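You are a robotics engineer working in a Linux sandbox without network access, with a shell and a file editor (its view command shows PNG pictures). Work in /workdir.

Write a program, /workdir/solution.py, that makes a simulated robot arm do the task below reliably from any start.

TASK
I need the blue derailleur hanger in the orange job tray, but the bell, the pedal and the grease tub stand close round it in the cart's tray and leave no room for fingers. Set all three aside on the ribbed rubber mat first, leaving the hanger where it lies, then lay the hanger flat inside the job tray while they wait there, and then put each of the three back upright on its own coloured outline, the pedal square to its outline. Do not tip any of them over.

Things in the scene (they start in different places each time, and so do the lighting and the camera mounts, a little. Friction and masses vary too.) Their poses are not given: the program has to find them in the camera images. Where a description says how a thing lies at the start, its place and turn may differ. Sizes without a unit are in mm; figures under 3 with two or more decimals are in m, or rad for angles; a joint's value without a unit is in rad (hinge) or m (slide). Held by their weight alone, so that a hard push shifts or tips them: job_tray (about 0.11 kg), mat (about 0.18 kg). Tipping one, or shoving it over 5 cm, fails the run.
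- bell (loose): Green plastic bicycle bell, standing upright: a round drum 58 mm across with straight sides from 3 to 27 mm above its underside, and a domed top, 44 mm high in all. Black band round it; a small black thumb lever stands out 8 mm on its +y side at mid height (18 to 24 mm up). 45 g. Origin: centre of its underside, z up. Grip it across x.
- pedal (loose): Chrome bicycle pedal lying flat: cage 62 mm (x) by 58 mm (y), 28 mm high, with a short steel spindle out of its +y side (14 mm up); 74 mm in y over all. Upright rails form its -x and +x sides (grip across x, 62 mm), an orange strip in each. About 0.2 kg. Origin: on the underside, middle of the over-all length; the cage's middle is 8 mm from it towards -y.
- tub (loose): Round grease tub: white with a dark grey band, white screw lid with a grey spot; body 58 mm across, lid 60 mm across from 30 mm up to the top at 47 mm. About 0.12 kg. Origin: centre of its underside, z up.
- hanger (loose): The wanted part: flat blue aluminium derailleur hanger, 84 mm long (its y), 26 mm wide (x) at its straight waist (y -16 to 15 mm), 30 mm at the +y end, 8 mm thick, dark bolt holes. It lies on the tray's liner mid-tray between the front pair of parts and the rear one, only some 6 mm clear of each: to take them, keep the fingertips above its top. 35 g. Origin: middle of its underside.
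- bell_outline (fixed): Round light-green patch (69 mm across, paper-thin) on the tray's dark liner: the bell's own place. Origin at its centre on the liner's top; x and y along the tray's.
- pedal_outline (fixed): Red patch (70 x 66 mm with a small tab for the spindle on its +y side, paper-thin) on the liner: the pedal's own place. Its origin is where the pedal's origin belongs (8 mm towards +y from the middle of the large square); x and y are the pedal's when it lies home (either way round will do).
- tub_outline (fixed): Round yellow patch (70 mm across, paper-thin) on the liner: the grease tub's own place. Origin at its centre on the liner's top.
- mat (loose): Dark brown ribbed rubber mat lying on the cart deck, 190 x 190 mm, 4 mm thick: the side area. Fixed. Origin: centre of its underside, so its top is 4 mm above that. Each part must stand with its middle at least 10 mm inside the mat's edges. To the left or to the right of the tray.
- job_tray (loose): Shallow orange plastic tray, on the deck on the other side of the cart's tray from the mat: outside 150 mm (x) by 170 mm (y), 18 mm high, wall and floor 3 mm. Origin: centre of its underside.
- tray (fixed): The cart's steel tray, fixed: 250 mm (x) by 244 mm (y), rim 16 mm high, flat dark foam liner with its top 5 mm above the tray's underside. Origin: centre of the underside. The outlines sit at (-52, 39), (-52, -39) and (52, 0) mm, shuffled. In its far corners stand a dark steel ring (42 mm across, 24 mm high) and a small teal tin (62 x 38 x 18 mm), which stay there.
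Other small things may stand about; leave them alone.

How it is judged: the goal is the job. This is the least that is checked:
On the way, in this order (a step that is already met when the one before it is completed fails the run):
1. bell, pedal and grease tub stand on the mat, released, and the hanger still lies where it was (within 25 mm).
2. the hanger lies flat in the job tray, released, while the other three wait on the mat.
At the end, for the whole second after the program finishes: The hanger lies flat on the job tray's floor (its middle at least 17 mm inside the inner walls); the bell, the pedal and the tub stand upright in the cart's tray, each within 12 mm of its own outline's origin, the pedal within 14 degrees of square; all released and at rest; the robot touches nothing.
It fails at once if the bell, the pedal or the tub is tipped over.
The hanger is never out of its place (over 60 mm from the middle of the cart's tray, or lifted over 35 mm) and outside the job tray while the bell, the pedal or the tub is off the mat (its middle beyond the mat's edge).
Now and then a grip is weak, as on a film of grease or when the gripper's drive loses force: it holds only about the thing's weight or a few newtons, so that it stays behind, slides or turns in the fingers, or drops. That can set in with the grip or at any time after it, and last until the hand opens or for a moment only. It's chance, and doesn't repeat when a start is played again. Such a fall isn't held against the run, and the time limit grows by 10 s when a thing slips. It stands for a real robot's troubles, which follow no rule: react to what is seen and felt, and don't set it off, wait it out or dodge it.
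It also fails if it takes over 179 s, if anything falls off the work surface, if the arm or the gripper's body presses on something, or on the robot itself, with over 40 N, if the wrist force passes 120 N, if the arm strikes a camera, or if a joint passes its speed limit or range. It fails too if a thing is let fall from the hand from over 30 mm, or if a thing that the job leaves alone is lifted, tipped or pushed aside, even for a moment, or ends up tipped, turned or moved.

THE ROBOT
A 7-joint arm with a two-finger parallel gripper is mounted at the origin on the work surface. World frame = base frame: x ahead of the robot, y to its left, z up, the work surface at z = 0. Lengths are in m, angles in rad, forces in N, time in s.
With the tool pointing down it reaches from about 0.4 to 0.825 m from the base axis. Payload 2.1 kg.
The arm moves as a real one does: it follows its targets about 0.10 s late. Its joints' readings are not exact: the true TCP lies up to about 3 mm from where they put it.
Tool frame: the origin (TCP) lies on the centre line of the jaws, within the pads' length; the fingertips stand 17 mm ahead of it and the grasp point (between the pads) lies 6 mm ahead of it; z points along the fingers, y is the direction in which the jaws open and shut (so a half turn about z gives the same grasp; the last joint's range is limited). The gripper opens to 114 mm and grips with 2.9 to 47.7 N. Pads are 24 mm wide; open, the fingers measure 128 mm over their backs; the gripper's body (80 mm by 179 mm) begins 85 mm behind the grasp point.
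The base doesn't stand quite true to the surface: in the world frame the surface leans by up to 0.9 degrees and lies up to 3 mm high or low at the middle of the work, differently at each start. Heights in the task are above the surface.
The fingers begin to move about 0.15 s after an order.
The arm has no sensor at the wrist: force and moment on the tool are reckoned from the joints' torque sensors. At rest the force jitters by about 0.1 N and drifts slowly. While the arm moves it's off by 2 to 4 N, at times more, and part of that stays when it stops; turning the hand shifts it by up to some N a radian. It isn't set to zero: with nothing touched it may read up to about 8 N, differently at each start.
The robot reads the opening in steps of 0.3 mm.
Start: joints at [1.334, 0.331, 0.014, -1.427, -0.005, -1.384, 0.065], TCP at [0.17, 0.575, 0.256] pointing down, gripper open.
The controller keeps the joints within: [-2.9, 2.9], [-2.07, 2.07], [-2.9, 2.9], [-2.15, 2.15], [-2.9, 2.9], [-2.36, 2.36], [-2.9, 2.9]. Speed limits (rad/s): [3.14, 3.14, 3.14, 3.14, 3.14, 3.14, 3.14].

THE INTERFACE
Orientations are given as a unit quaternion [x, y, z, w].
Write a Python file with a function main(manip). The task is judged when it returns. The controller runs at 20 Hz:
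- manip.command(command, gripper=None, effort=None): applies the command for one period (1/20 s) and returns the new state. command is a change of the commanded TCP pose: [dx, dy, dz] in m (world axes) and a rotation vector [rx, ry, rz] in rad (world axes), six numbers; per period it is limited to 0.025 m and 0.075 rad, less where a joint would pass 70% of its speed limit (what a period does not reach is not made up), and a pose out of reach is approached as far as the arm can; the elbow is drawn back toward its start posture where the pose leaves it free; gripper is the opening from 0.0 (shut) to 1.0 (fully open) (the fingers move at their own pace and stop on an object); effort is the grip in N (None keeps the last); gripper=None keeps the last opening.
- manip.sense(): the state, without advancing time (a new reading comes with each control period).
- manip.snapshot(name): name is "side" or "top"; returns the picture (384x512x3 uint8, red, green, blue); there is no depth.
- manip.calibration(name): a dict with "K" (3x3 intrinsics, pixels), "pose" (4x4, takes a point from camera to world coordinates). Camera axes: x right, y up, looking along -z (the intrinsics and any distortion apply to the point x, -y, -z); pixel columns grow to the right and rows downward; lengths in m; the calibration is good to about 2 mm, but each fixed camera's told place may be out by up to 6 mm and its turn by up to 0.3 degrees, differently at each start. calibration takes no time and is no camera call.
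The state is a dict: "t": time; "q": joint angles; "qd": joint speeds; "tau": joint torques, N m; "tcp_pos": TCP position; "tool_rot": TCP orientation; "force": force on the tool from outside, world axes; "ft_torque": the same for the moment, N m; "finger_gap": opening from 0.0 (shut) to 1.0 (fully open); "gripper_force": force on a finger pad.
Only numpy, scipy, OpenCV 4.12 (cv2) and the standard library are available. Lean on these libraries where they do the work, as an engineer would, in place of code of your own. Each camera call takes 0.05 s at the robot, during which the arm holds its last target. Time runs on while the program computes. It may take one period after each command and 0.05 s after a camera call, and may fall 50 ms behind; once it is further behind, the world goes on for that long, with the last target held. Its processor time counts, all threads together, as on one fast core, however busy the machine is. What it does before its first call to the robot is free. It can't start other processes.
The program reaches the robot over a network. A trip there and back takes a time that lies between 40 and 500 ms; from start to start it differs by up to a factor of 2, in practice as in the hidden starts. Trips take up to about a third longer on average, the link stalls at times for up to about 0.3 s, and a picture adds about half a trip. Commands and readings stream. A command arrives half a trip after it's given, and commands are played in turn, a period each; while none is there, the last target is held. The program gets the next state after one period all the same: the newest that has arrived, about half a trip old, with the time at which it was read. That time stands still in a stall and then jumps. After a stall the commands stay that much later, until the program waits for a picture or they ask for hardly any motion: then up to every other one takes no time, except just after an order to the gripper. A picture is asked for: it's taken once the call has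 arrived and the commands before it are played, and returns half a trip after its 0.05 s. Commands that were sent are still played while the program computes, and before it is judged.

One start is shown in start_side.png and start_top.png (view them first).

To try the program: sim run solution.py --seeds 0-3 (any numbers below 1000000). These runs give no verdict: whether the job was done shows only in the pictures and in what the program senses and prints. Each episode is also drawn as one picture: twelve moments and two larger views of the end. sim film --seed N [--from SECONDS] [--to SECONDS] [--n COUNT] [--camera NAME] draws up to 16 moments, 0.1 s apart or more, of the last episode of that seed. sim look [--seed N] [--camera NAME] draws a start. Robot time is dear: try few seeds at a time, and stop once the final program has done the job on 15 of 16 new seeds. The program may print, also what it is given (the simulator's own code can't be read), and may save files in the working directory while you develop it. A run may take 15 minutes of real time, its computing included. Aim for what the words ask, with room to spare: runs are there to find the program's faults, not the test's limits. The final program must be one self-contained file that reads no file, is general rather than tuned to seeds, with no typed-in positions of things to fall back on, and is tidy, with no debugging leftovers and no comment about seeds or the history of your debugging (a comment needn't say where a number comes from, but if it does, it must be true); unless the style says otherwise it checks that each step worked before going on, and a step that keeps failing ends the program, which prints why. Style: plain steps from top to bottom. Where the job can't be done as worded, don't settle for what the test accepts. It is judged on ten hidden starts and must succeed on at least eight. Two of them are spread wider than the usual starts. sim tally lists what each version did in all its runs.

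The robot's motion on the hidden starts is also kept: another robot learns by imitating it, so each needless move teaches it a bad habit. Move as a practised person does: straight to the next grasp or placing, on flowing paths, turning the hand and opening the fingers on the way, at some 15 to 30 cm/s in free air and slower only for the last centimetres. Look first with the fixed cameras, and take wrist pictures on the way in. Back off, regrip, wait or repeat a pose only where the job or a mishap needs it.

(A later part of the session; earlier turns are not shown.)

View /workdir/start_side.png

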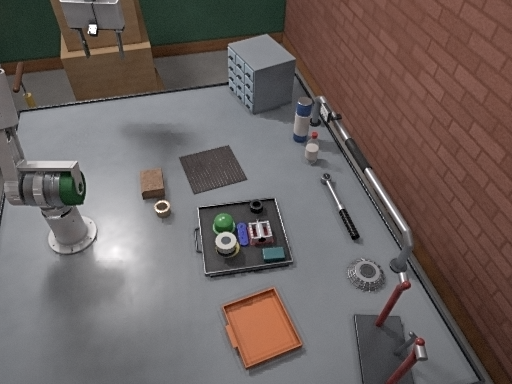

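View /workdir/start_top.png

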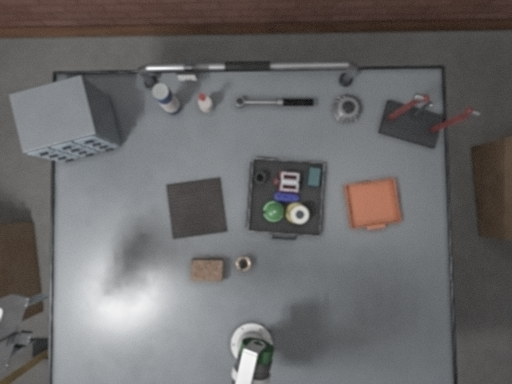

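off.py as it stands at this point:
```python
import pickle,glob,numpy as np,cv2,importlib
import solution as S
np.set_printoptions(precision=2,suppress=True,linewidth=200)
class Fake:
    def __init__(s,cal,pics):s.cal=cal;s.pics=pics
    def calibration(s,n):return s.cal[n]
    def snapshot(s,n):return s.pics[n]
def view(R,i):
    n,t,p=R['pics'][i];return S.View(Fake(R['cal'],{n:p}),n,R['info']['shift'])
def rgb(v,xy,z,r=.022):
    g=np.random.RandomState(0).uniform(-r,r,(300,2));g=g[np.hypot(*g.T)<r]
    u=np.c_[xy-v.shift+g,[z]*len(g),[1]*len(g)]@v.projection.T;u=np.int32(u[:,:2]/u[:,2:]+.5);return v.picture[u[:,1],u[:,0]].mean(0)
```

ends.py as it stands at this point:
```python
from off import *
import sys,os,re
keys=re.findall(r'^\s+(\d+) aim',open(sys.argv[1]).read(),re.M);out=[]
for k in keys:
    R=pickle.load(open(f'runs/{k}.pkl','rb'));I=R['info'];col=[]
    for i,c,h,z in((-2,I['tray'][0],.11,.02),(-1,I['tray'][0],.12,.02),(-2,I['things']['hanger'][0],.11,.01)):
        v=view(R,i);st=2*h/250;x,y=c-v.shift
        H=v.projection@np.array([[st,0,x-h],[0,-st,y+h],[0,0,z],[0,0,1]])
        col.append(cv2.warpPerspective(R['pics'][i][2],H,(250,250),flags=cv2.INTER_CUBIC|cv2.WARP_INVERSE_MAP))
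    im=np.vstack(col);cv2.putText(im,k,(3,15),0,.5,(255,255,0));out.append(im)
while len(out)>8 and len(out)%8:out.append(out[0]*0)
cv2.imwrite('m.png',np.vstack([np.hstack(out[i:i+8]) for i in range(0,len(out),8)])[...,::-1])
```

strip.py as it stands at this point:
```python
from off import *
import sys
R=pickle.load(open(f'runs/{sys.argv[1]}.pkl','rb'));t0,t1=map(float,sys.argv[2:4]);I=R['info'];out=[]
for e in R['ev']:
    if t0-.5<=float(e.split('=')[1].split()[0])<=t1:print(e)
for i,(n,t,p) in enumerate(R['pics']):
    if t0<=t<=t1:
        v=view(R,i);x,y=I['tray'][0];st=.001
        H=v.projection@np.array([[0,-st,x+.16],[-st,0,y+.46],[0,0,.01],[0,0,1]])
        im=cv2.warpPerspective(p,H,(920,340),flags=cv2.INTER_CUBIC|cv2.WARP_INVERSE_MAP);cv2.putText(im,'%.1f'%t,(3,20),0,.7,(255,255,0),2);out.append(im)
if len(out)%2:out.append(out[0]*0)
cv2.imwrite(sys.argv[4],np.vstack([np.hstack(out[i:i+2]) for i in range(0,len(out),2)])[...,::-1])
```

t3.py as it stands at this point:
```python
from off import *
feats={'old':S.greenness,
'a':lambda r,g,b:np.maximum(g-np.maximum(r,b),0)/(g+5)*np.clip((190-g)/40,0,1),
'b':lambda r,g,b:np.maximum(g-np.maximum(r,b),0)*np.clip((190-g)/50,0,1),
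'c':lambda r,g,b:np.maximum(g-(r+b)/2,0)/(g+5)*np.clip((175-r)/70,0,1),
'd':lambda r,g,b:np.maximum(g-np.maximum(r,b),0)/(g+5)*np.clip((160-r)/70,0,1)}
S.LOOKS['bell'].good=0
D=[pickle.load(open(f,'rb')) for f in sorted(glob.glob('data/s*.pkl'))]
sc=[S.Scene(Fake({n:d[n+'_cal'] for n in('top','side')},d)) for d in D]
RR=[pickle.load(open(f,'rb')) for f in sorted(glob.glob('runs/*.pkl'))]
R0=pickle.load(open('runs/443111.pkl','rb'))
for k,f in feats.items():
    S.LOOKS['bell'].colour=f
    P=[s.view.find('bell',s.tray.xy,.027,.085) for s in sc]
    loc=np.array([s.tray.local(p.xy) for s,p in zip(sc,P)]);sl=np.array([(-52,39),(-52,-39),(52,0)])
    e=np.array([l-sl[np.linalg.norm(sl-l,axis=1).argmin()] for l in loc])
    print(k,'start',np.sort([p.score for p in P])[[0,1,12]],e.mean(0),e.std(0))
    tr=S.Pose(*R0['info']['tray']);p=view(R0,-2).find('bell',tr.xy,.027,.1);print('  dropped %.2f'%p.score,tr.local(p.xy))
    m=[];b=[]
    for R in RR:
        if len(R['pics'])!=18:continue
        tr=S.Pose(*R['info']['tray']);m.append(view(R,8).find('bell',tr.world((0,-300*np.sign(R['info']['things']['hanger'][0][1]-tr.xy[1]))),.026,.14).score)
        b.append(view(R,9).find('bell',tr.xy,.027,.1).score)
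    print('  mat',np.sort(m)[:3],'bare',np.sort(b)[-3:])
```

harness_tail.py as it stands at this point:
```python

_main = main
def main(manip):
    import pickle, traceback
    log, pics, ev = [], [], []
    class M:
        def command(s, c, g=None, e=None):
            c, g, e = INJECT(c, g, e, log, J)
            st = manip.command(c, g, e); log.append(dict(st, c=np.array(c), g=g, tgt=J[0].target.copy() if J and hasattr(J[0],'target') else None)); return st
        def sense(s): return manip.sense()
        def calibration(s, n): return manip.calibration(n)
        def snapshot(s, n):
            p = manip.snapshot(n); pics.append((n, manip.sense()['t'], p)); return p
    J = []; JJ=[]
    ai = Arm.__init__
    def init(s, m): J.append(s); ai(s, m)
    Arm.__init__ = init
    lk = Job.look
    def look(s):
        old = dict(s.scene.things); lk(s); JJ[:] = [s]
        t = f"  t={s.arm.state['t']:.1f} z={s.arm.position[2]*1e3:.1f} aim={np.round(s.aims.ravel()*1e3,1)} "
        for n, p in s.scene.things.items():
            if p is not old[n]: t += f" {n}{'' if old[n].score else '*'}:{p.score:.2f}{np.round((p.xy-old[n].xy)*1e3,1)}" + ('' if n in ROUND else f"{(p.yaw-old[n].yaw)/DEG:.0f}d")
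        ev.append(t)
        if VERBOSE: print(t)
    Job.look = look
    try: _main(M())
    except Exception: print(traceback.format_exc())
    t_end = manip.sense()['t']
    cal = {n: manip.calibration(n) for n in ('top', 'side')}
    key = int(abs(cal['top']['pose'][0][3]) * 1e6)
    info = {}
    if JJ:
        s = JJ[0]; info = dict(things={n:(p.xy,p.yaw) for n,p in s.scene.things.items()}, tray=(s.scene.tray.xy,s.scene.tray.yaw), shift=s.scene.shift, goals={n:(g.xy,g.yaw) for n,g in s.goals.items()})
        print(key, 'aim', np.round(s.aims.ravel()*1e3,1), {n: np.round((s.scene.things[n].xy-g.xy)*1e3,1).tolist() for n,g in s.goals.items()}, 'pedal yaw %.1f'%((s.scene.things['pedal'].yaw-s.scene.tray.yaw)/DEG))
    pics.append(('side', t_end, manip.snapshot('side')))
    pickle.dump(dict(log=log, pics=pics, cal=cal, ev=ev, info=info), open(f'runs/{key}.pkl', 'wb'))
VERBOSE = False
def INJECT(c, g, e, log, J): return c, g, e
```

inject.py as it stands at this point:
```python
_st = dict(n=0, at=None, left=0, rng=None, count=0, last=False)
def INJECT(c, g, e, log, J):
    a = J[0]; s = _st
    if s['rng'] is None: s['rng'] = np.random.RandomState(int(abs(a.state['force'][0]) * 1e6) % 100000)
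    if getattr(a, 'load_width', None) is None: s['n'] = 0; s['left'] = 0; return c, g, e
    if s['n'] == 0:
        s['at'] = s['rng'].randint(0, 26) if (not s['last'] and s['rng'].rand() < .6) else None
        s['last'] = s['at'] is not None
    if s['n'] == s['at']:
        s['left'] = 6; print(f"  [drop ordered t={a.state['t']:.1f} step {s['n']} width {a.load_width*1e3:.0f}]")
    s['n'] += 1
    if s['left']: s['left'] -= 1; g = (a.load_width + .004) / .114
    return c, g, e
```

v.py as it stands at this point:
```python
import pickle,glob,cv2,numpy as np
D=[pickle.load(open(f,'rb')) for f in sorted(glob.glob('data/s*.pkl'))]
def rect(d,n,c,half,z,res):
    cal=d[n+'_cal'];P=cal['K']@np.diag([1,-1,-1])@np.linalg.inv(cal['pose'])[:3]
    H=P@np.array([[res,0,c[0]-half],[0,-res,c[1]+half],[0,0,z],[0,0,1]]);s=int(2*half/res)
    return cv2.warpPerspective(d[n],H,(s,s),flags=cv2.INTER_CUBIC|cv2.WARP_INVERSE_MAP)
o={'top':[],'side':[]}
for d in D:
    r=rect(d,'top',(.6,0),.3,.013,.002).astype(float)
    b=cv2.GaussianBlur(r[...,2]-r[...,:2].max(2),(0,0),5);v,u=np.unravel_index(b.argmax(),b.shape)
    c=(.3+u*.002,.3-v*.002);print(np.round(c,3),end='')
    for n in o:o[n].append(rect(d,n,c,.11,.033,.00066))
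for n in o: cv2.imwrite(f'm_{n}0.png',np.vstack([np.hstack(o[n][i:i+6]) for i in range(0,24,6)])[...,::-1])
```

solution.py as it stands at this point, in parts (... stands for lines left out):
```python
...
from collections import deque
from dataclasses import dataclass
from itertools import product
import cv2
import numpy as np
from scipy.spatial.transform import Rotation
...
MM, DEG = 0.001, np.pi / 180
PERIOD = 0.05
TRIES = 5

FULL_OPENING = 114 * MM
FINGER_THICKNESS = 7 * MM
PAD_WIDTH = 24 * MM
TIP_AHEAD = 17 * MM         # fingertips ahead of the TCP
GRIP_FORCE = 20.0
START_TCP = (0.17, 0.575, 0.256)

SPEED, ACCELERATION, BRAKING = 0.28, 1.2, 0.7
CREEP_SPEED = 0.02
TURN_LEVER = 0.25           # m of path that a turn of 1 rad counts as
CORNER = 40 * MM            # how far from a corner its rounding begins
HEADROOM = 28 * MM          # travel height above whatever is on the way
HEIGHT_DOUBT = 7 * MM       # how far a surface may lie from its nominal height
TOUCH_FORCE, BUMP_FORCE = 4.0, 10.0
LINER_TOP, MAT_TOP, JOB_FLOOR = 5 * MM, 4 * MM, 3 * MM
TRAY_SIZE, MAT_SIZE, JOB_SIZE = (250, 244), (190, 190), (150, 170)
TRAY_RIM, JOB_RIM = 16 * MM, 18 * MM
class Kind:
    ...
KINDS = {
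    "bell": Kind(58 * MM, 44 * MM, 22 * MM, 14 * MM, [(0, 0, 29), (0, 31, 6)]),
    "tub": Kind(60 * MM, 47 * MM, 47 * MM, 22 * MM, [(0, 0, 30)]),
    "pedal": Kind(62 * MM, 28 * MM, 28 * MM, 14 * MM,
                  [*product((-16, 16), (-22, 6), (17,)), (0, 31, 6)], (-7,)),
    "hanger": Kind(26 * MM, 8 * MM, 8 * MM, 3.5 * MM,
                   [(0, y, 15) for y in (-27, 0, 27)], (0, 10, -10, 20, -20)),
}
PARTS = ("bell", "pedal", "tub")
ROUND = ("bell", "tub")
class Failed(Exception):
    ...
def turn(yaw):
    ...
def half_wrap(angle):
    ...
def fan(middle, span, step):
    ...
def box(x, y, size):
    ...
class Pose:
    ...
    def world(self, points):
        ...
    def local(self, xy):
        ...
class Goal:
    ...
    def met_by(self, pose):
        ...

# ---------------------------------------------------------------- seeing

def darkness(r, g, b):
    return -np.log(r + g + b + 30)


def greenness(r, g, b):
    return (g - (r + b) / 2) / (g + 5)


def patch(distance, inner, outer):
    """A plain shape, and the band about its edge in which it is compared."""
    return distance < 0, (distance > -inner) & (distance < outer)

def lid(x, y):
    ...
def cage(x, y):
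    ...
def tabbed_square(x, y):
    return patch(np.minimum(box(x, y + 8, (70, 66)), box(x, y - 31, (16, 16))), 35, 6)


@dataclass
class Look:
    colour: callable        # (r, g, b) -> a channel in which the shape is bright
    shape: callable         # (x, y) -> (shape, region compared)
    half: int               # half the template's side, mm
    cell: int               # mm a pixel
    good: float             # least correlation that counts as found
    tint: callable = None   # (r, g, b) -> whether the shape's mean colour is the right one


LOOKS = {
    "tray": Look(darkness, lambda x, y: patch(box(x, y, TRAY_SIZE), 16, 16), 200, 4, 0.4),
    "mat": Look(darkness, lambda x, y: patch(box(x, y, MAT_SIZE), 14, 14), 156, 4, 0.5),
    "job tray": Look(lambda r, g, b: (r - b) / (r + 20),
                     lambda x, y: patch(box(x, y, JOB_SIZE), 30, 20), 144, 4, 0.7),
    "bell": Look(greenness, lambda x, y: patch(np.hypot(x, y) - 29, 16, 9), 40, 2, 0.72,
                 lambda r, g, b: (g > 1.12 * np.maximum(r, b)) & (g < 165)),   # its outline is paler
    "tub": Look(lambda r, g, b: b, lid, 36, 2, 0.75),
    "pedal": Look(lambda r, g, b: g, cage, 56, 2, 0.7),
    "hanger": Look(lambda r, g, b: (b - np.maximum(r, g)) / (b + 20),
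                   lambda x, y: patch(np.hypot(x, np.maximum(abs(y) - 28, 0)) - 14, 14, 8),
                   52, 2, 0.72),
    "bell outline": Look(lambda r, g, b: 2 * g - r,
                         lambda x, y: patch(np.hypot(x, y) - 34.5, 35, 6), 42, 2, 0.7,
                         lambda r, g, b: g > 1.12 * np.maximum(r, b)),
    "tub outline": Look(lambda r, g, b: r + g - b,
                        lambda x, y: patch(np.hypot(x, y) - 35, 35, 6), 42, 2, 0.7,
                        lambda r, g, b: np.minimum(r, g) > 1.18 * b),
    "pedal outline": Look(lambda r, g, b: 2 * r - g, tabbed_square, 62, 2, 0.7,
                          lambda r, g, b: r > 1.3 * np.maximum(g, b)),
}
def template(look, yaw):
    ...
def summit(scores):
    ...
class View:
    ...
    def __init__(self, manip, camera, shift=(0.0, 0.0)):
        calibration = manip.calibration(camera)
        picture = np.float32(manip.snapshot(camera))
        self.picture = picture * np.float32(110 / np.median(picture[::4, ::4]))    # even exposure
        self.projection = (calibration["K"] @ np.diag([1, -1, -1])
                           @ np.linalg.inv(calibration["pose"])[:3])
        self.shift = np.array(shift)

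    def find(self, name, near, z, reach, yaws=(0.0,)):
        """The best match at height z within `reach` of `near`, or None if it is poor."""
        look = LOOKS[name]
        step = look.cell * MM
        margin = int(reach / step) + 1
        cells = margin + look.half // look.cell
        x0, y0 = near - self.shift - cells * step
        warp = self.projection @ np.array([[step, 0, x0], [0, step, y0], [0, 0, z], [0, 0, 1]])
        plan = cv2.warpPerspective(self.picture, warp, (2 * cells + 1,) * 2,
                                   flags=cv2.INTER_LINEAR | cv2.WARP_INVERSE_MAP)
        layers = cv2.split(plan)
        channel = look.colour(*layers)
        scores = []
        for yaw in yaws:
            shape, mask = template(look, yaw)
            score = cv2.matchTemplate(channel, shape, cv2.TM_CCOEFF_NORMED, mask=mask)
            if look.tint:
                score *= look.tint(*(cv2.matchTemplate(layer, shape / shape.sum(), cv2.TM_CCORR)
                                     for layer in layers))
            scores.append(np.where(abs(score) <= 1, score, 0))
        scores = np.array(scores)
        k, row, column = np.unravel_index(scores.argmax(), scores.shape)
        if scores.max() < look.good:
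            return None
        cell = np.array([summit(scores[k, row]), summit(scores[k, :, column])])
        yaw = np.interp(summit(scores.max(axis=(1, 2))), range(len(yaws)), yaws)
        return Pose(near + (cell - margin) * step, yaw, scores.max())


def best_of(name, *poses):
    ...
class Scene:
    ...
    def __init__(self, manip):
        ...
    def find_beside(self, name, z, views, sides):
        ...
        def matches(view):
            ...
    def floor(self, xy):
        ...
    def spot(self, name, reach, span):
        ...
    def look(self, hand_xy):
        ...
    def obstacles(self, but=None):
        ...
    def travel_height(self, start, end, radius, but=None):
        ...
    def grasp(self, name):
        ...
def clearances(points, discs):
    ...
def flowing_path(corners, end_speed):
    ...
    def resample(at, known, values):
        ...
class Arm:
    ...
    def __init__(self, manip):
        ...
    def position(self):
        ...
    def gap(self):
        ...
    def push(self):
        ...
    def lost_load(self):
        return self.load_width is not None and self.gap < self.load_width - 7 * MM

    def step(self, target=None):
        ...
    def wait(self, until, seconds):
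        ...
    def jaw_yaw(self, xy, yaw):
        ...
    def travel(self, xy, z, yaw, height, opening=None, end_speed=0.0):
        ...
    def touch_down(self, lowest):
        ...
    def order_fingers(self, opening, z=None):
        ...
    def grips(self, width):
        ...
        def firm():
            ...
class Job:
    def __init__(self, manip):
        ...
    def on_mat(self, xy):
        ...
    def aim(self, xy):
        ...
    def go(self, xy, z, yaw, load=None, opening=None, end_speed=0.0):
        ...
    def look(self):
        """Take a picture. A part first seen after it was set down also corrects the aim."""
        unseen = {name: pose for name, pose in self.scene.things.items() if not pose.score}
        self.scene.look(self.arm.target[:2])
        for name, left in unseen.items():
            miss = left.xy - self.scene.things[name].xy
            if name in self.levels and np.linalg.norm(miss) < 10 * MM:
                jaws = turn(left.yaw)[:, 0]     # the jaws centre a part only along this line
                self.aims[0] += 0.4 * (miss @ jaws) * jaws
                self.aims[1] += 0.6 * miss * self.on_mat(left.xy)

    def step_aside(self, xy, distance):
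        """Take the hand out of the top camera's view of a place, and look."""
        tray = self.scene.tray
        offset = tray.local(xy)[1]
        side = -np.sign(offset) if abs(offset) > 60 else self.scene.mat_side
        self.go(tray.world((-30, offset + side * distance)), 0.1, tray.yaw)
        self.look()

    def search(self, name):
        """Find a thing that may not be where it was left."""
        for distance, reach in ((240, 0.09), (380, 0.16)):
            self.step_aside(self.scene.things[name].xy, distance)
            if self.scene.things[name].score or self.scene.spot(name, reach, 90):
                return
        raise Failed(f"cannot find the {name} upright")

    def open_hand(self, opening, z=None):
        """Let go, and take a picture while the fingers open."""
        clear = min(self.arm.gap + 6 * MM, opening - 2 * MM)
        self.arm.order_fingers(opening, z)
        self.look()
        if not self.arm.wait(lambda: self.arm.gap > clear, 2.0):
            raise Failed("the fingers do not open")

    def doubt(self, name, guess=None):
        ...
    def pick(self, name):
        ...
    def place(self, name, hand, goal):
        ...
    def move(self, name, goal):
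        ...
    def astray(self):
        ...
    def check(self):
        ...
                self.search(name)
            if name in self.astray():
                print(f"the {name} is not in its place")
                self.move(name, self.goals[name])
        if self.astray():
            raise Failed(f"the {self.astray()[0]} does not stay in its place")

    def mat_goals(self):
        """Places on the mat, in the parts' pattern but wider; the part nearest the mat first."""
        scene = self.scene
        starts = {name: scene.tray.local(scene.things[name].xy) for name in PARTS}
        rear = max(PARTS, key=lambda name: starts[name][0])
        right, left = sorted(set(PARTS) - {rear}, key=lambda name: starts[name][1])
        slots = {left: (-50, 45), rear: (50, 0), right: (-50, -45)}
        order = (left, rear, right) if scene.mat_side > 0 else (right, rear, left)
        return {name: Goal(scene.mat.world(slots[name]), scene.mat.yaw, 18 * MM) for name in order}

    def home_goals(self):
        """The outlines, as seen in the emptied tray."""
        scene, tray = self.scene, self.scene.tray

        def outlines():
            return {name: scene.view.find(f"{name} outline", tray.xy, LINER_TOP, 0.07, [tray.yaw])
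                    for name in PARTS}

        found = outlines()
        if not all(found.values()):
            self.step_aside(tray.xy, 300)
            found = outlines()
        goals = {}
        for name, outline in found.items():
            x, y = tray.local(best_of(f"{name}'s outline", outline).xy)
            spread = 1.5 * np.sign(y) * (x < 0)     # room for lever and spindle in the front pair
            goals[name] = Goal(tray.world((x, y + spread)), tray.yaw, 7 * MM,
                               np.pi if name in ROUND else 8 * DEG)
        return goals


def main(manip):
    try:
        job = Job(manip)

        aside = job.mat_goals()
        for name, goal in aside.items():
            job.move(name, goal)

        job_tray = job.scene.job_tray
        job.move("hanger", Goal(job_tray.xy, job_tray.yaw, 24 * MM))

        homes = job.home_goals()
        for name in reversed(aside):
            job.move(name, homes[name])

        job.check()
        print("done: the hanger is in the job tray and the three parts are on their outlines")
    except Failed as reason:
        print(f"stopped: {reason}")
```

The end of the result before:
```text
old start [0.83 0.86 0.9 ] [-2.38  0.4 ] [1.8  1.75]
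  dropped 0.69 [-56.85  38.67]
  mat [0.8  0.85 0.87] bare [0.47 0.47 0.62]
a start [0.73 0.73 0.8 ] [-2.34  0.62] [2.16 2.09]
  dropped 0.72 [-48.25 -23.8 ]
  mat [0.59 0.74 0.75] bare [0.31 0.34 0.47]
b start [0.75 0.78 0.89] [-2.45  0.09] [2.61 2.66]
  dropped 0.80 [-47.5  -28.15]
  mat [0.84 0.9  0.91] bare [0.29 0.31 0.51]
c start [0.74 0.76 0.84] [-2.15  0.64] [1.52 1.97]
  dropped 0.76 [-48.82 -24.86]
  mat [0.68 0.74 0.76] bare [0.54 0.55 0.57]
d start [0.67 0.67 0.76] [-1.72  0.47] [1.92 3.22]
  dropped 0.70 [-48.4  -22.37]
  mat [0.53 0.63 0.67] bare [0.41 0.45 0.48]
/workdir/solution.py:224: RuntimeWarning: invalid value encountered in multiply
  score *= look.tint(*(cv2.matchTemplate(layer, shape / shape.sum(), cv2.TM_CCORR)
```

```bash
cd /workdir; python3 - <<'E'
s=open('t3.py').read()
a=s.index("feats=");b=s.index("S.LOOKS['bell'].good")
s=s[:a]+'''feats={'e':lambda r,g,b:np.maximum(g-(r+b)/2,0)*np.clip((175-r)/70,0,1),
'f':lambda r,g,b:np.maximum(g-r,0)/(g+5),
'g':lambda r,g,b:np.maximum(g-r,0)/(g+40)*np.clip((220-g)/70,0,1),
'h':lambda r,g,b:np.maximum(g-np.maximum(r,b),0)*np.clip((220-g)/90,0,1),
'i':lambda r,g,b:np.clip((g-np.maximum(r,b))/(g+5),.1,1)*np.clip((240-g)/90,0,1),
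'j':lambda r,g,b:np.maximum(g-(r+b)/2,0)/(g+60)*np.clip((200-r)/100,0,1)}
'''+s[b:]
open('t3.py','w').write(s)
E
python3 t3.py 2>/dev/null
```

```text
e start [0.84 0.86 0.91] [-2.35  0.02] [2.15 2.39]
  dropped 0.87 [-48.23 -29.46]
  mat [0.92 0.93 0.94] bare [0.55 0.59 0.72]
f start [0.84 0.86 0.9 ] [-2.23  0.15] [1.67 1.87]
  dropped 0.76 [-43.84 -20.38]
  mat [0.82 0.86 0.87] bare [0.47 0.5  0.62]
g start [0.77 0.82 0.91] [-2.18  0.11] [1.57 2.03]
  dropped 0.78 [-44.04 -22.44]
  mat [0.81 0.88 0.88] bare [0.46 0.5  0.62]
h start [0.82 0.84 0.9 ] [-2.46  0.06] [2.41 2.35]
  dropped 0.80 [-47.51 -28.03]
  mat [0.9  0.93 0.93] bare [0.48 0.52 0.63]
i start [0.82 0.84 0.87] [-2.2   0.51] [1.64 1.86]
  dropped 0.71 [-47.97 -21.87]
  mat [0.74 0.79 0.84] bare [0.34 0.38 0.65]
j start [0.81 0.82 0.89] [-2.24  0.35] [1.55 1.91]
  dropped 0.80 [-48.72 -27.22]
  mat [0.83 0.87 0.88] bare [0.56 0.57 0.66]
```

```bash
cd /workdir; python3 - <<'E'
s=open('solution.py').read()
def rep(a,b):
    global s
    assert s.count(a)==1,a
    s=s.replace(a,b)
rep('''def greenness(r, g, b):
    return (g - (r + b) / 2) / (g + 5)
''','''def deep_green(r, g, b):
    """High on the bell, lower on the pale outlines."""
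    return np.maximum(g - (r + b) / 2, 0) / (g + 60) * np.clip((200 - r) / 100, 0, 1)


def blueness(r, g, b):
    return np.maximum(b - np.maximum(r, g), 0) / (b + 20)
''')
rep("Look(greenness,","Look(deep_green,")
rep("(g < 165)),   # its outline is paler","(g < 165)),")
rep("Look(lambda r, g, b: (b - np.maximum(r, g)) / (b + 20),\n","Look(blueness,\n")
rep('''            if look.tint:
                score *= look.tint(*(cv2.matchTemplate(layer, shape / shape.sum(), cv2.TM_CCORR)
                                     for layer in layers))
            scores.append(np.where(abs(score) <= 1, score, 0))
''','''            valid = abs(score) <= 1     # an even area gives no number
            if look.tint:
                valid &= look.tint(*(cv2.matchTemplate(layer, shape / shape.sum(), cv2.TM_CCORR)
                                     for layer in layers))
            scores.append(np.where(valid, score, 0))
''')
rep('''        self.shift = np.array(shift)
''','''        self.eye = calibration["pose"][:3, 3]
        self.shift = np.array(shift)
''')
rep('''        return self.load_width is not None and self.gap < self.load_width - 7 * MM
''','''        if self.load_width is None:
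            return False
        closing = self.gap < self.load_width - 4 * MM and self.state["gripper_force"] < 1.0
        return closing or self.gap < self.load_width / 2
''')
a=s.index("    def step_aside(");b=s.index("    def open_hand(")
s=s[:a]+'''    def lookouts(self, xy, margin):
        """Places for the hand, nearest first, that leave the top camera a view round `xy`."""
        scene, hand = self.scene, self.arm.target
        _, eye_y, eye_z = scene.view.eye
        # The view ends at the gripper's edge on one side and at the wrist's on the other.
        left = eye_y + (xy[1] + margin - eye_y) * (1 - 0.24 / eye_z) + 0.07
        right = eye_y + (xy[1] - margin - eye_y) * (1 - 0.45 / eye_z) - 0.10
        low, high = sorted((scene.mat.xy[1], scene.job_tray.xy[1]))
        x = max(min(hand[0], scene.tray.xy[0]), 0.44)
        return [np.array([x, y]) for y in sorted((left, right), key=lambda y: abs(y - hand[1]))
                if low < y < high]

    def look_from(self, xy):
        self.go(xy, 0.1, self.scene.tray.yaw)
        self.look()

    def search(self, name):
        """Find a thing that may not be where it was left."""
        things = self.scene.things
        for reach in (0.09, 0.18):
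            for lookout in self.lookouts(things[name].xy, reach + 0.03)[:1]:
                self.look_from(lookout)
            if things[name].score or self.scene.spot(name, reach, 90):
                return
        raise Failed(f"cannot find the {name} upright")

'''+s[b:]
rep("            self.step_aside(tray.xy, 300)\n","            self.look_from(self.lookouts(tray.xy, 0.12)[0])\n")
a=s.index("    def mat_goals(");b=s.index("    def home_goals(")
s=s[:a]+'''    def mat_goals(self):
        """A place on the mat for each part, in the order that carries none over another."""
        scene, side = self.scene, self.scene.mat_side
        order = sorted(PARTS, key=lambda name: -side * scene.tray.local(scene.things[name].xy)[1])
        places = list(scene.mat.world(np.multiply([(-56, 45), (46, 45), (46, -45), (-56, -45)],
                                                  (1, side))))
        del places[np.argmax(abs(np.linalg.norm(places, axis=1) - EASY_REACH))]
        return {name: Goal(xy, scene.mat.yaw, 18 * MM) for name, xy in zip(order, places)}

'''+s[b:]
rep("START_TCP = (0.17, 0.575, 0.256)\n","START_TCP = (0.17, 0.575, 0.256)\nEASY_REACH = 0.54           # distance from the base at which the arm works best\n")
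rep("self.aims[0] += 0.4","self.aims[0] += 0.5")
rep("tray.yaw, 7 * MM,","tray.yaw, 8 * MM,")
rep("job_tray.yaw, 24 * MM","job_tray.yaw, 28 * MM")
open('solution.py','w').write(s)

s=open('harness_tail.py').read()
rep("    Job.look = look\n","""    Job.look = look
    sp = Scene.spot
    def spot(s, name, reach, span):
        old = s.things[name]; r = sp(s, name, reach, span)
        if span > 20: print('  search', name, reach, r and f'{r.score:.2f} off {np.round((r.xy-old.xy)*1e3)} tray {np.round(s.tray.local(r.xy))} yaw {(r.yaw-s.tray.yaw)/DEG:.0f}')
        return r
    Scene.spot = spot
""")
open('harness_tail.py','w').write(s)
s=open('inject.py').read()
rep("randint(0, 26)","randint(0, 20)");rep("s['left'] = 6","s['left'] = 4");rep("< .6","< .75")
open('inject.py','w').write(s)
E
cat > t4.py <<'E'
from off import *
D=[pickle.load(open(f,'rb')) for f in sorted(glob.glob('data/s*.pkl'))]
sc=[S.Scene(Fake({n:d[n+'_cal'] for n in('top','side')},d)) for d in D]
for n in S.KINDS:print(n,np.sort([s.things[n].score for s in sc])[:3])
R=pickle.load(open('runs/454936.pkl','rb'))
for i,(n,t,p) in enumerate(R['pics']):
    if 27<t<52:print(t,view(R,i).find('hanger',R['info']['tray'][0]+[0,.15],.012,.25,S.fan(0,15,5)))
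E
python3 t4.py
cat solution.py harness_tail.py inject.py > devi.py; sim run devi.py --seeds 12-15 > r.log; grep -v drawn r.log; python3 ends.py r.log
```

```text
bell [0.81 0.82 0.84]
tub [0.92 0.93 0.93]
pedal [0.86 0.88 0.88]
hanger [0.88 0.9  0.9 ]
27.4333 None
30.4 None
32.1083 Pose(xy=array([0.46, 0.11]), yaw=np.float64(0.012421825964943225), score=np.float32(0.72611624))
34.5667 None
37.6833 Pose(xy=array([0.51, 0.33]), yaw=np.float64(-0.21129541934931992), score=np.float32(0.7925973))
37.85 Pose(xy=array([0.51, 0.33]), yaw=np.float64(-0.21197228618735012), score=np.float32(0.7921914))
41.0167 None
43.7833 Pose(xy=array([0.51, 0.33]), yaw=np.float64(-0.2617993877991494), score=np.float32(0.8028564))
45.6417 Pose(xy=array([0.51, 0.33]), yaw=np.float64(-0.2617993877991494), score=np.float32(0.7947965))
45.8083 Pose(xy=array([0.51, 0.33]), yaw=np.float64(-0.2617993877991494), score=np.float32(0.7948083))
48.975 Pose(xy=array([ 0.79, -0.04]), yaw=np.float64(-0.11645446887860574), score=np.float32(0.7655482))
50.7417 None
seed 12: ran (63.15 s, 0.33 s of it while the program computed)
  peaks (forces smoothed over 0.04 s; joint_speed as a share of its limit): {'wrist_N': 16.34, 'joint_speed': 0.3}
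  printed:
      [drop ordered t=4.3 step 11 width 59]
    the tub slipped from the fingers
      search tub 0.09 0.91 off [15. 45.] tray [ -31. -174.] yaw 0
      [drop ordered t=13.1 step 7 width 62]
    the pedal slipped from the fingers
      search pedal 0.09 0.81 off [ 2. 71.] tray [ 51. -43.] yaw 12
      [drop ordered t=21.7 step 7 width 58]
    the bell slipped from the fingers
      search bell 0.09 0.80 off [-6. 51.] tray [-59. -33.] yaw 0
      [drop ordered t=36.8 step 10 width 57]
    the bell slipped from the fingers
      search bell 0.09 0.95 off [-19. -42.] tray [ -60. -173.] yaw 12
      [drop ordered t=45.3 step 2 width 62]
    the pedal slipped from the fingers
      [drop ordered t=54.6 step 11 width 60]
    the tub slipped from the fingers
      search tub 0.09 0.96 off [  9. -50.] tray [ -22. -256.] yaw 12
      search tub 0.09 0.93 off [-0. -1.] tray [-53. -44.] yaw 0
    done: the hanger is in the job tray and the three parts are on their outlines
    443111 aim [3.2 0.2 3.  0.4] {'hanger': [0.9, -4.7], 'bell': [-0.7, -3.7], 'pedal': [-0.8, -5.0], 'tub': [-0.3, -1.4]} pedal yaw -0.1
seed 13: ran (61.96 s, 0.79 s of it while the program computed)
  peaks (forces smoothed over 0.04 s; joint_speed as a share of its limit): {'wrist_N': 15.97, 'joint_speed': 0.27}
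  printed:
      [drop ordered t=4.6 step 17 width 58]
    the bell slipped from the fingers
      search bell 0.09 0.95 off [  6. -50.] tray [-98. 226.] yaw 0
      [drop ordered t=18.4 step 10 width 62]
    the pedal slipped from the fingers
      search pedal 0.09 None
      search pedal 0.18 0.80 off [ 18. -34.] tray [-68.  80.] yaw 3
      [drop ordered t=29.3 step 17 width 26]
    the hanger slipped from the fingers
      search hanger 0.09 0.92 off [-2. 66.] tray [ -27. -192.] yaw 7
      [drop ordered t=38.8 step 3 width 62]
    the pedal slipped from the fingers
      search pedal 0.09 0.86 off [-8. 72.] tray [-109.  240.] yaw 6
      [drop ordered t=53.6 step 14 width 58]
    the bell slipped from the fingers
      search bell 0.09 0.94 off [ 0. -3.] tray [-53.  38.] yaw 0
    done: the hanger is in the job tray and the three parts are on their outlines
    480967 aim [-0.2 -0.1 -1.2  0.7] {'hanger': [-3.8, -4.5], 'pedal': [-1.3, -1.6], 'tub': [0.1, -1.9], 'bell': [0.2, -3.4]} pedal yaw 0.3
seed 14: ran (42.78 s, 0.37 s of it while the program computed)
  peaks (forces smoothed over 0.04 s; joint_speed as a share of its limit): {'wrist_N': 14.15, 'joint_speed': 0.31}
  printed:
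      [drop ordered t=4.6 step 8 width 58]
    the bell slipped from the fingers
      search bell 0.09 0.80 off [-15.  81.] tray [-98. -84.] yaw 0
      [drop ordered t=13.2 step 14 width 62]
    the pedal slipped from the fingers
      search pedal 0.09 0.84 off [ 8. 42.] tray [   5. -162.] yaw -10
      [drop ordered t=20.7 step 13 width 60]
    the tub slipped from the fingers
      search tub 0.09 0.92 off [ 2. 58.] tray [-94. -96.] yaw 0
      [drop ordered t=28.5 step 0 width 26]
    the hanger slipped from the fingers
      [drop ordered t=38.9 step 12 width 59]
    the tub slipped from the fingers
      search tub 0.09 None
      search tub 0.18 None
    stopped: cannot find the tub upright
    467453 aim [ 0.8 -0.   1.   1.3] {'bell': [-0.9, -5.0], 'pedal': [0.7, 3.0], 'hanger': [-1.5, -2.5]} pedal yaw -9.6
seed 15: ran (68.03 s, 0.38 s of it while the program computed)
  peaks (forces smoothed over 0.04 s; joint_speed as a share of its limit): {'wrist_N': 16.05, 'joint_speed': 0.28}
  printed:
      [drop ordered t=4.3 step 9 width 57]
    the bell slipped from the fingers
      search bell 0.09 0.79 off [31. 83.] tray [-50. -86.] yaw 0
      [drop ordered t=13.9 step 17 width 60]
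    the tub slipped from the fingers
      search tub 0.09 0.94 off [15. 56.] tray [  25. -192.] yaw 0
      [drop ordered t=22.6 step 6 width 62]
    the pedal slipped from the fingers
      search pedal 0.09 0.89 off [-6. 44.] tray [-46. -32.] yaw 15
      [drop ordered t=32.3 step 17 width 26]
    the hanger slipped from the fingers
      [drop ordered t=43.0 step 15 width 62]
    the pedal slipped from the fingers
      [drop ordered t=51.5 step 14 width 60]
    the tub slipped from the fingers
      [drop ordered t=60.1 step 13 width 57]
    the bell slipped from the fingers
      search bell 0.09 0.96 off [49. 20.] tray [ -26. -165.] yaw 4
      search bell 0.09 0.93 off [-0.  3.] tray [-52. -39.] yaw 0
    done: the hanger is in the job tray and the three parts are on their outlines
    472884 aim [ 0.9 -0.   1.2 -1.3] {'hanger': [7.9, -4.9], 'pedal': [0.5, -1.4], 'tub': [-0.2, -0.7], 'bell': [-0.1, 2.5]} pedal yaw -0.6
4 run
```

```bash
cd /workdir; cp m.png ends.png; python3 strip.py 467453 36 50 a.png; python3 strip.py 480967 17 24 b.png;python3 strip.py 472884 62 70 c.png; python3 -c "
import cv2,numpy as np;cv2.imwrite('a.png',np.vstack([cv2.imread(f) for f in ('a.png','b.png','c.png')]))"
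```

View /workdir/a.png

View /workdir/ends.png

```text
  t=37.9 z=27.0 aim=[ 0.8 -0.   1.   1.3]  hanger*:0.81[-1.5 -2.5]0d
  t=40.5 z=97.7 aim=[ 0.8 -0.   1.   1.3]  bell:0.87[ 0.  -0.3] pedal:0.89[ 0.  -0.1]0d
  t=41.2 z=100.3 aim=[ 0.8 -0.   1.   1.3]  bell:0.87[-0.1 -0.2] pedal:0.89[0. 0.]-0d
  t=17.5 z=24.4 aim=[-0.7 -0.  -0.8  0.4]  bell:0.95[-0.1 -0. ] tub*:0.95[1.  0.1]
  t=19.8 z=99.1 aim=[-0.7 -0.  -0.8  0.4]  hanger:0.90[ 0.8 -0.5]4d
  t=21.9 z=99.5 aim=[-0.7 -0.  -0.8  0.4]  bell:0.95[ 0.  -0.4] tub:0.97[-0.  0.] hanger:0.91[0.3 1.1]-1d
  t=23.6 z=22.6 aim=[-0.7 -0.  -0.8  0.4]  bell:0.95[0.2 0.3] tub:0.97[0. 0.]
  t=61.7 z=96.8 aim=[ 0.9 -0.   1.2 -1.3]  hanger:0.82[-0.1 -0.2]0d
  t=63.0 z=18.5 aim=[ 0.9 -0.   1.2 -1.3]  tub:0.94[-0.1  0. ] pedal:0.88[ 0.1 -0.1]0d hanger:0.82[ 0. -0.]0d
  t=65.1 z=20.0 aim=[ 0.9 -0.   1.2 -1.3]  hanger:0.82[0. 0.]-0d
  t=66.5 z=99.0 aim=[ 0.9 -0.   1.2 -1.3]  tub:0.94[0. 0.] hanger:0.84[-0.6 -0.8]-1d
```

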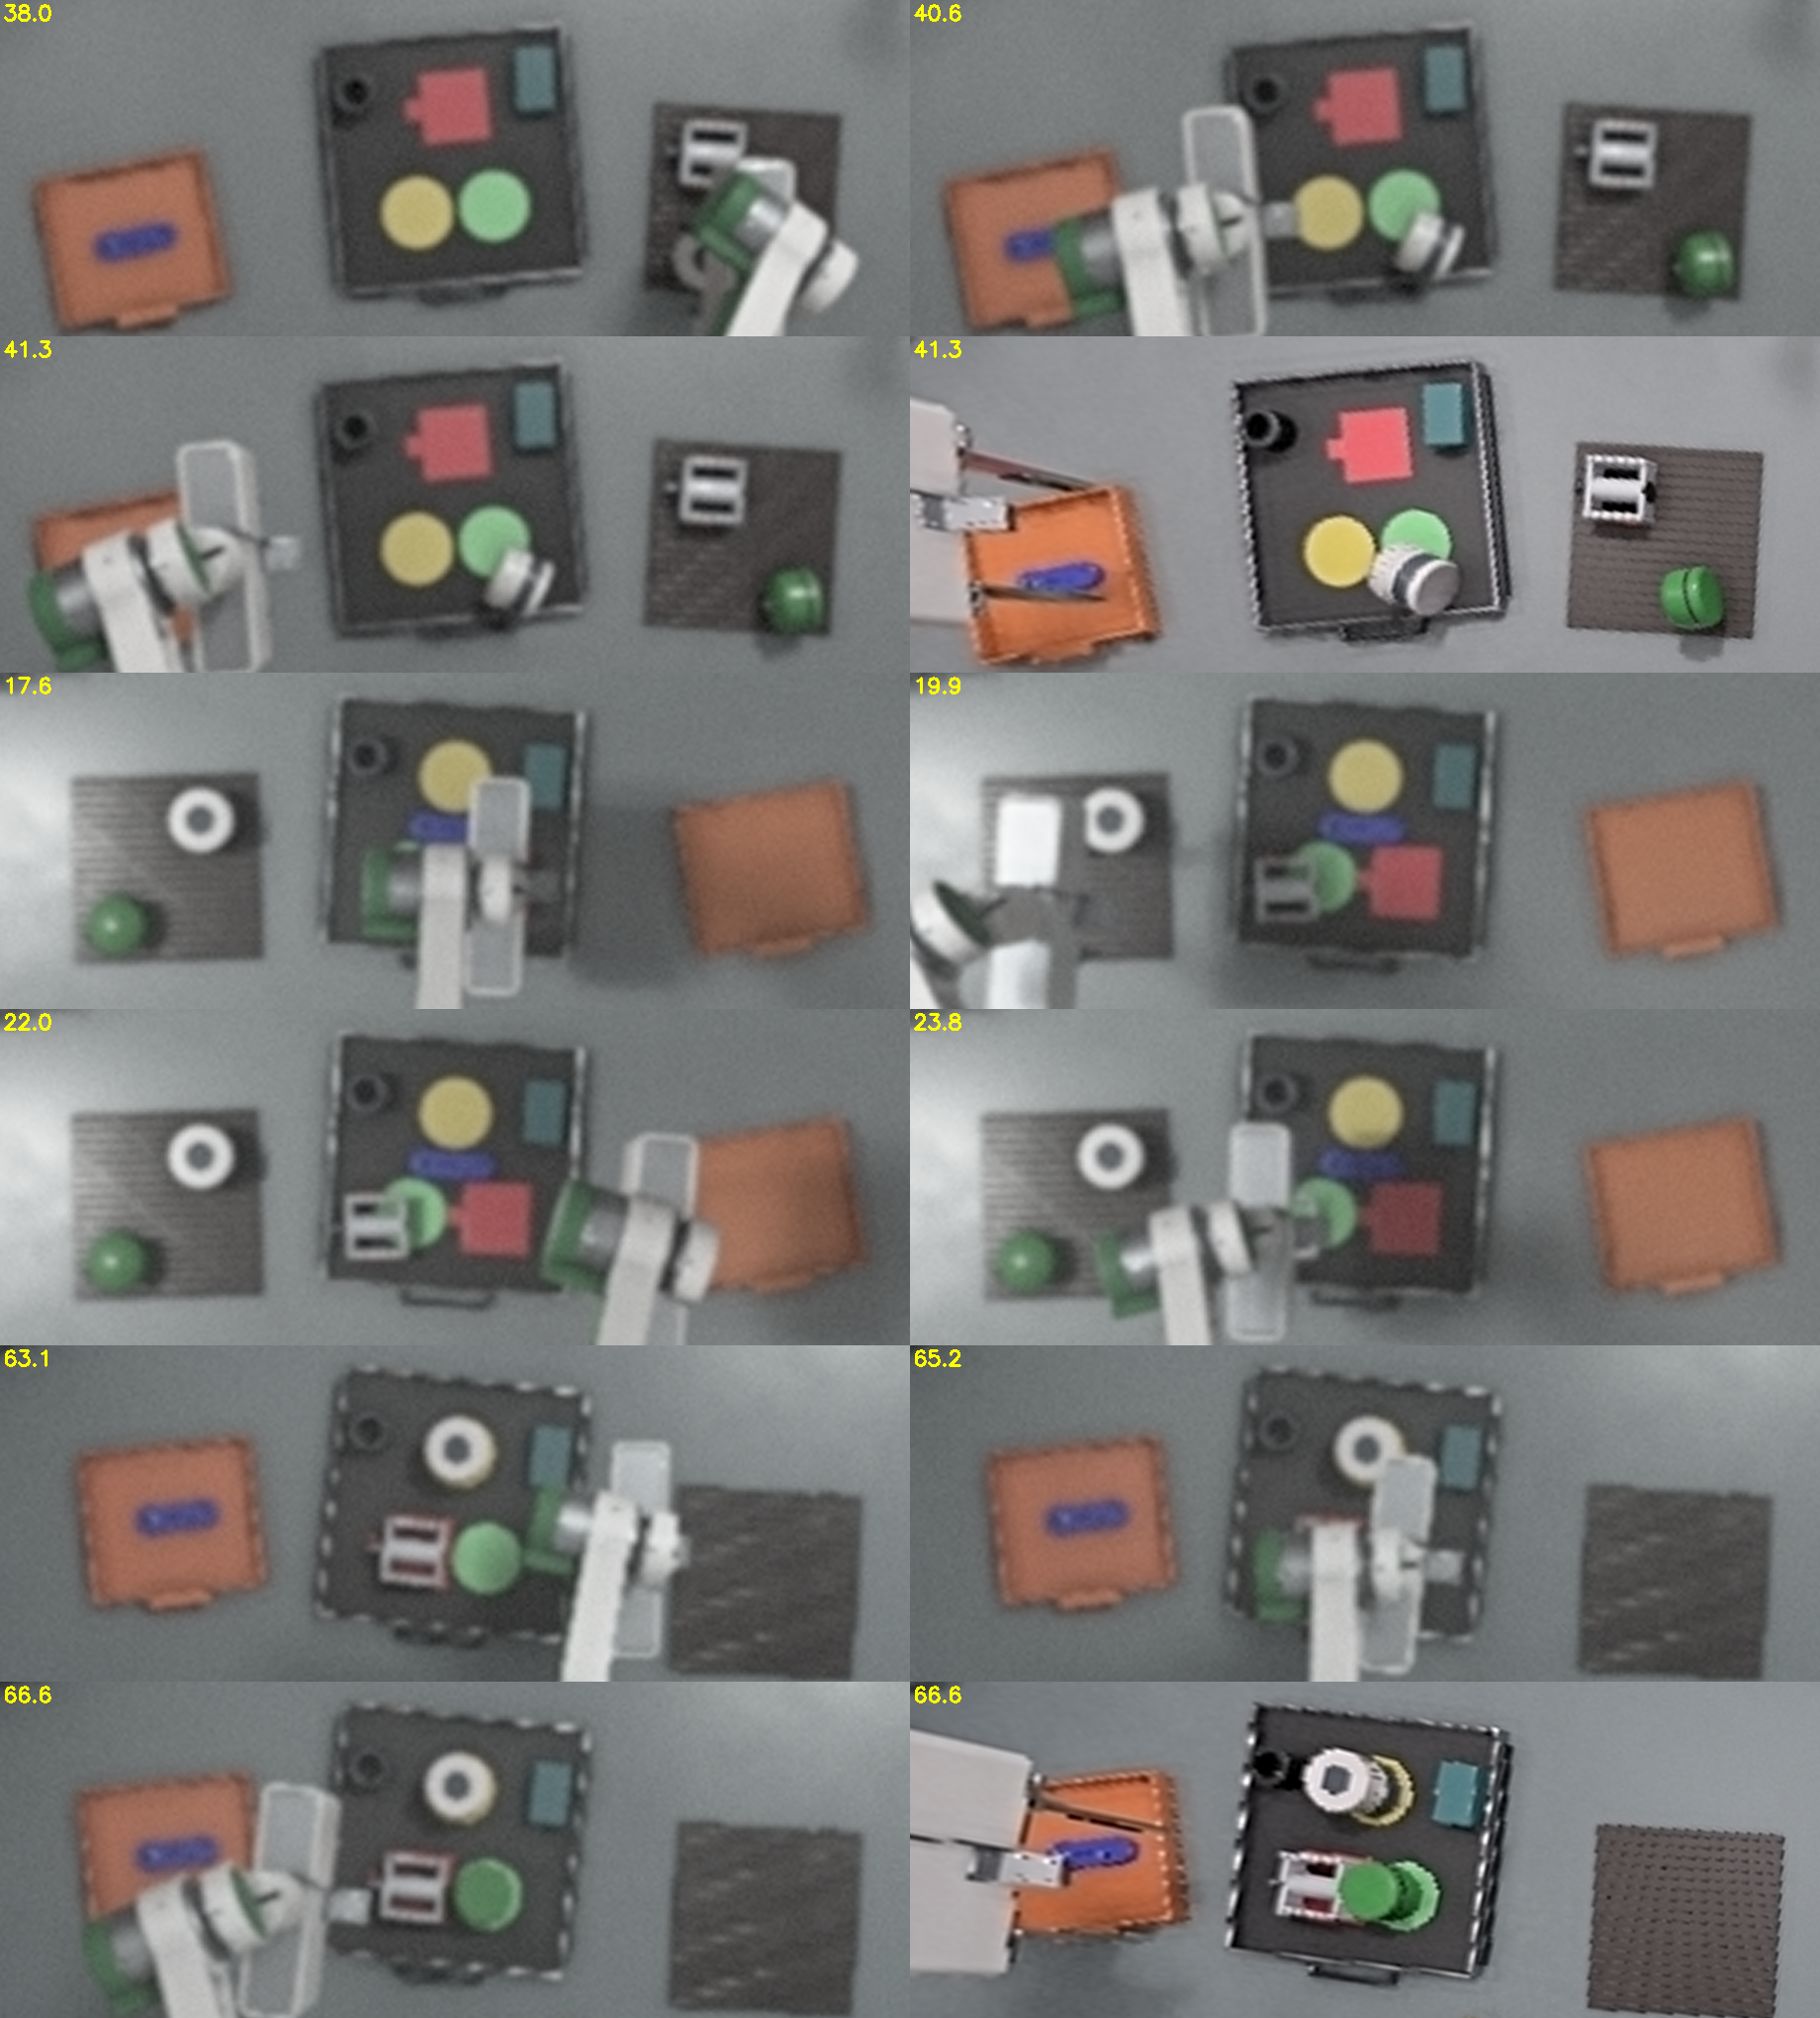

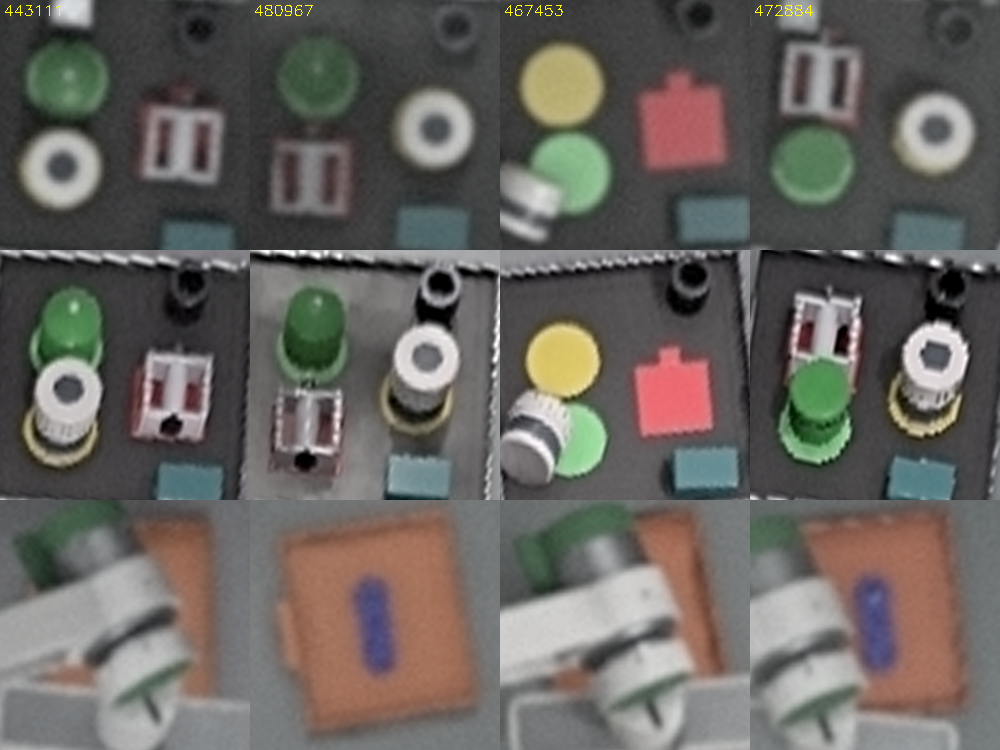

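```bash
cd /workdir; cat > t5.py <<'E'
from off import *
mx=[];mb=[]
for f in glob.glob('runs/*.pkl'):
    L=pickle.load(open(f,'rb'))['log'];L=[l for p,l in zip(L,L[1:]) if l['t']>p['t']]
    fz=np.array([l['force'][2] for l in L]);z=np.array([l['tcp_pos'][2] for l in L]);c=np.array([l['c'][2] for l in L]);t=np.array([l['t'] for l in L])
    push=np.array([fz[i]-np.median(fz[max(0,i-11):i+1]) for i in range(len(L))]);v=np.r_[0,-np.diff(z)/np.diff(t)]
    cr=np.isclose(c,-.001)&(v>.018);mx.append(push[cr].max());mb.append(push[(c<-.0012)&(v>.03)].max())
    if np.diff(t).max()>.3: print(f,np.sort(np.diff(t))[-3:])
print(np.sort(mx),np.sort(mb))
D=[pickle.load(open(f,'rb')) for f in sorted(glob.glob('data/s*.pkl'))]
RR=[pickle.load(open(f,'rb')) for f in sorted(glob.glob('runs/*.pkl'))];RR=[R for R in RR if len(R['pics'])==18]
for lo in(-.2,-.4,-9):
    S.LOOKS['hanger'].colour=lambda r,g,b:np.maximum((b-np.maximum(r,g))/(b+20),lo)
    sc=[S.Scene(Fake({n:d[n+'_cal'] for n in('top','side')},d)) for d in D]
    print(lo,np.sort([s.things['hanger'].score for s in sc])[:3],np.sort([view(R,10).find('hanger',R['info']['things']['hanger'][0],.011,.03,S.fan(R['info']['things']['hanger'][1],5,5)).score for R in RR])[:3])
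print([rgb(view(R,10),R['info']['things']['hanger'][0],.011,.014) for R in RR[:5]],[rgb(s.view,s.things['hanger'].xy,.011,.014) for s in sc[:5]])
E
python3 t5.py
```

```text
runs/480967.pkl [0.28 0.32 0.42]
runs/447366.pkl [0.17 0.23 0.31]
[ 2.21  2.29  2.52  3.28  5.13  7.35  7.7   8.02  8.05  8.16  8.77  8.96  9.02  9.53  9.95 10.12] [2.61 2.7  2.87 2.91 2.96 2.98 3.09 3.1  3.14 3.15 3.18 3.18 3.29 3.3  3.31 4.03]
-0.2 [0.86 0.87 0.89] [0.92 0.92 0.92]
-0.4 [0.86 0.87 0.89] [0.96 0.97 0.97]
-9 [0.86 0.87 0.89] [0.96 0.96 0.96]
[array([ 77.5 ,  71.29, 121.45], dtype=float32), array([ 79.13,  72.29, 121.7 ], dtype=float32), array([103.05,  96.11, 151.72], dtype=float32), array([ 82.92,  73.94, 123.37], dtype=float32), array([ 97.55,  90.74, 148.9 ], dtype=float32)] [array([ 74.32,  78.69, 136.84], dtype=float32), array([ 70.74,  73.58, 125.92], dtype=float32), array([ 73.99,  76.6 , 132.2 ], dtype=float32), array([ 79.35,  85.79, 142.56], dtype=float32), array([ 72.96,  76.08, 131.89], dtype=float32)]
```

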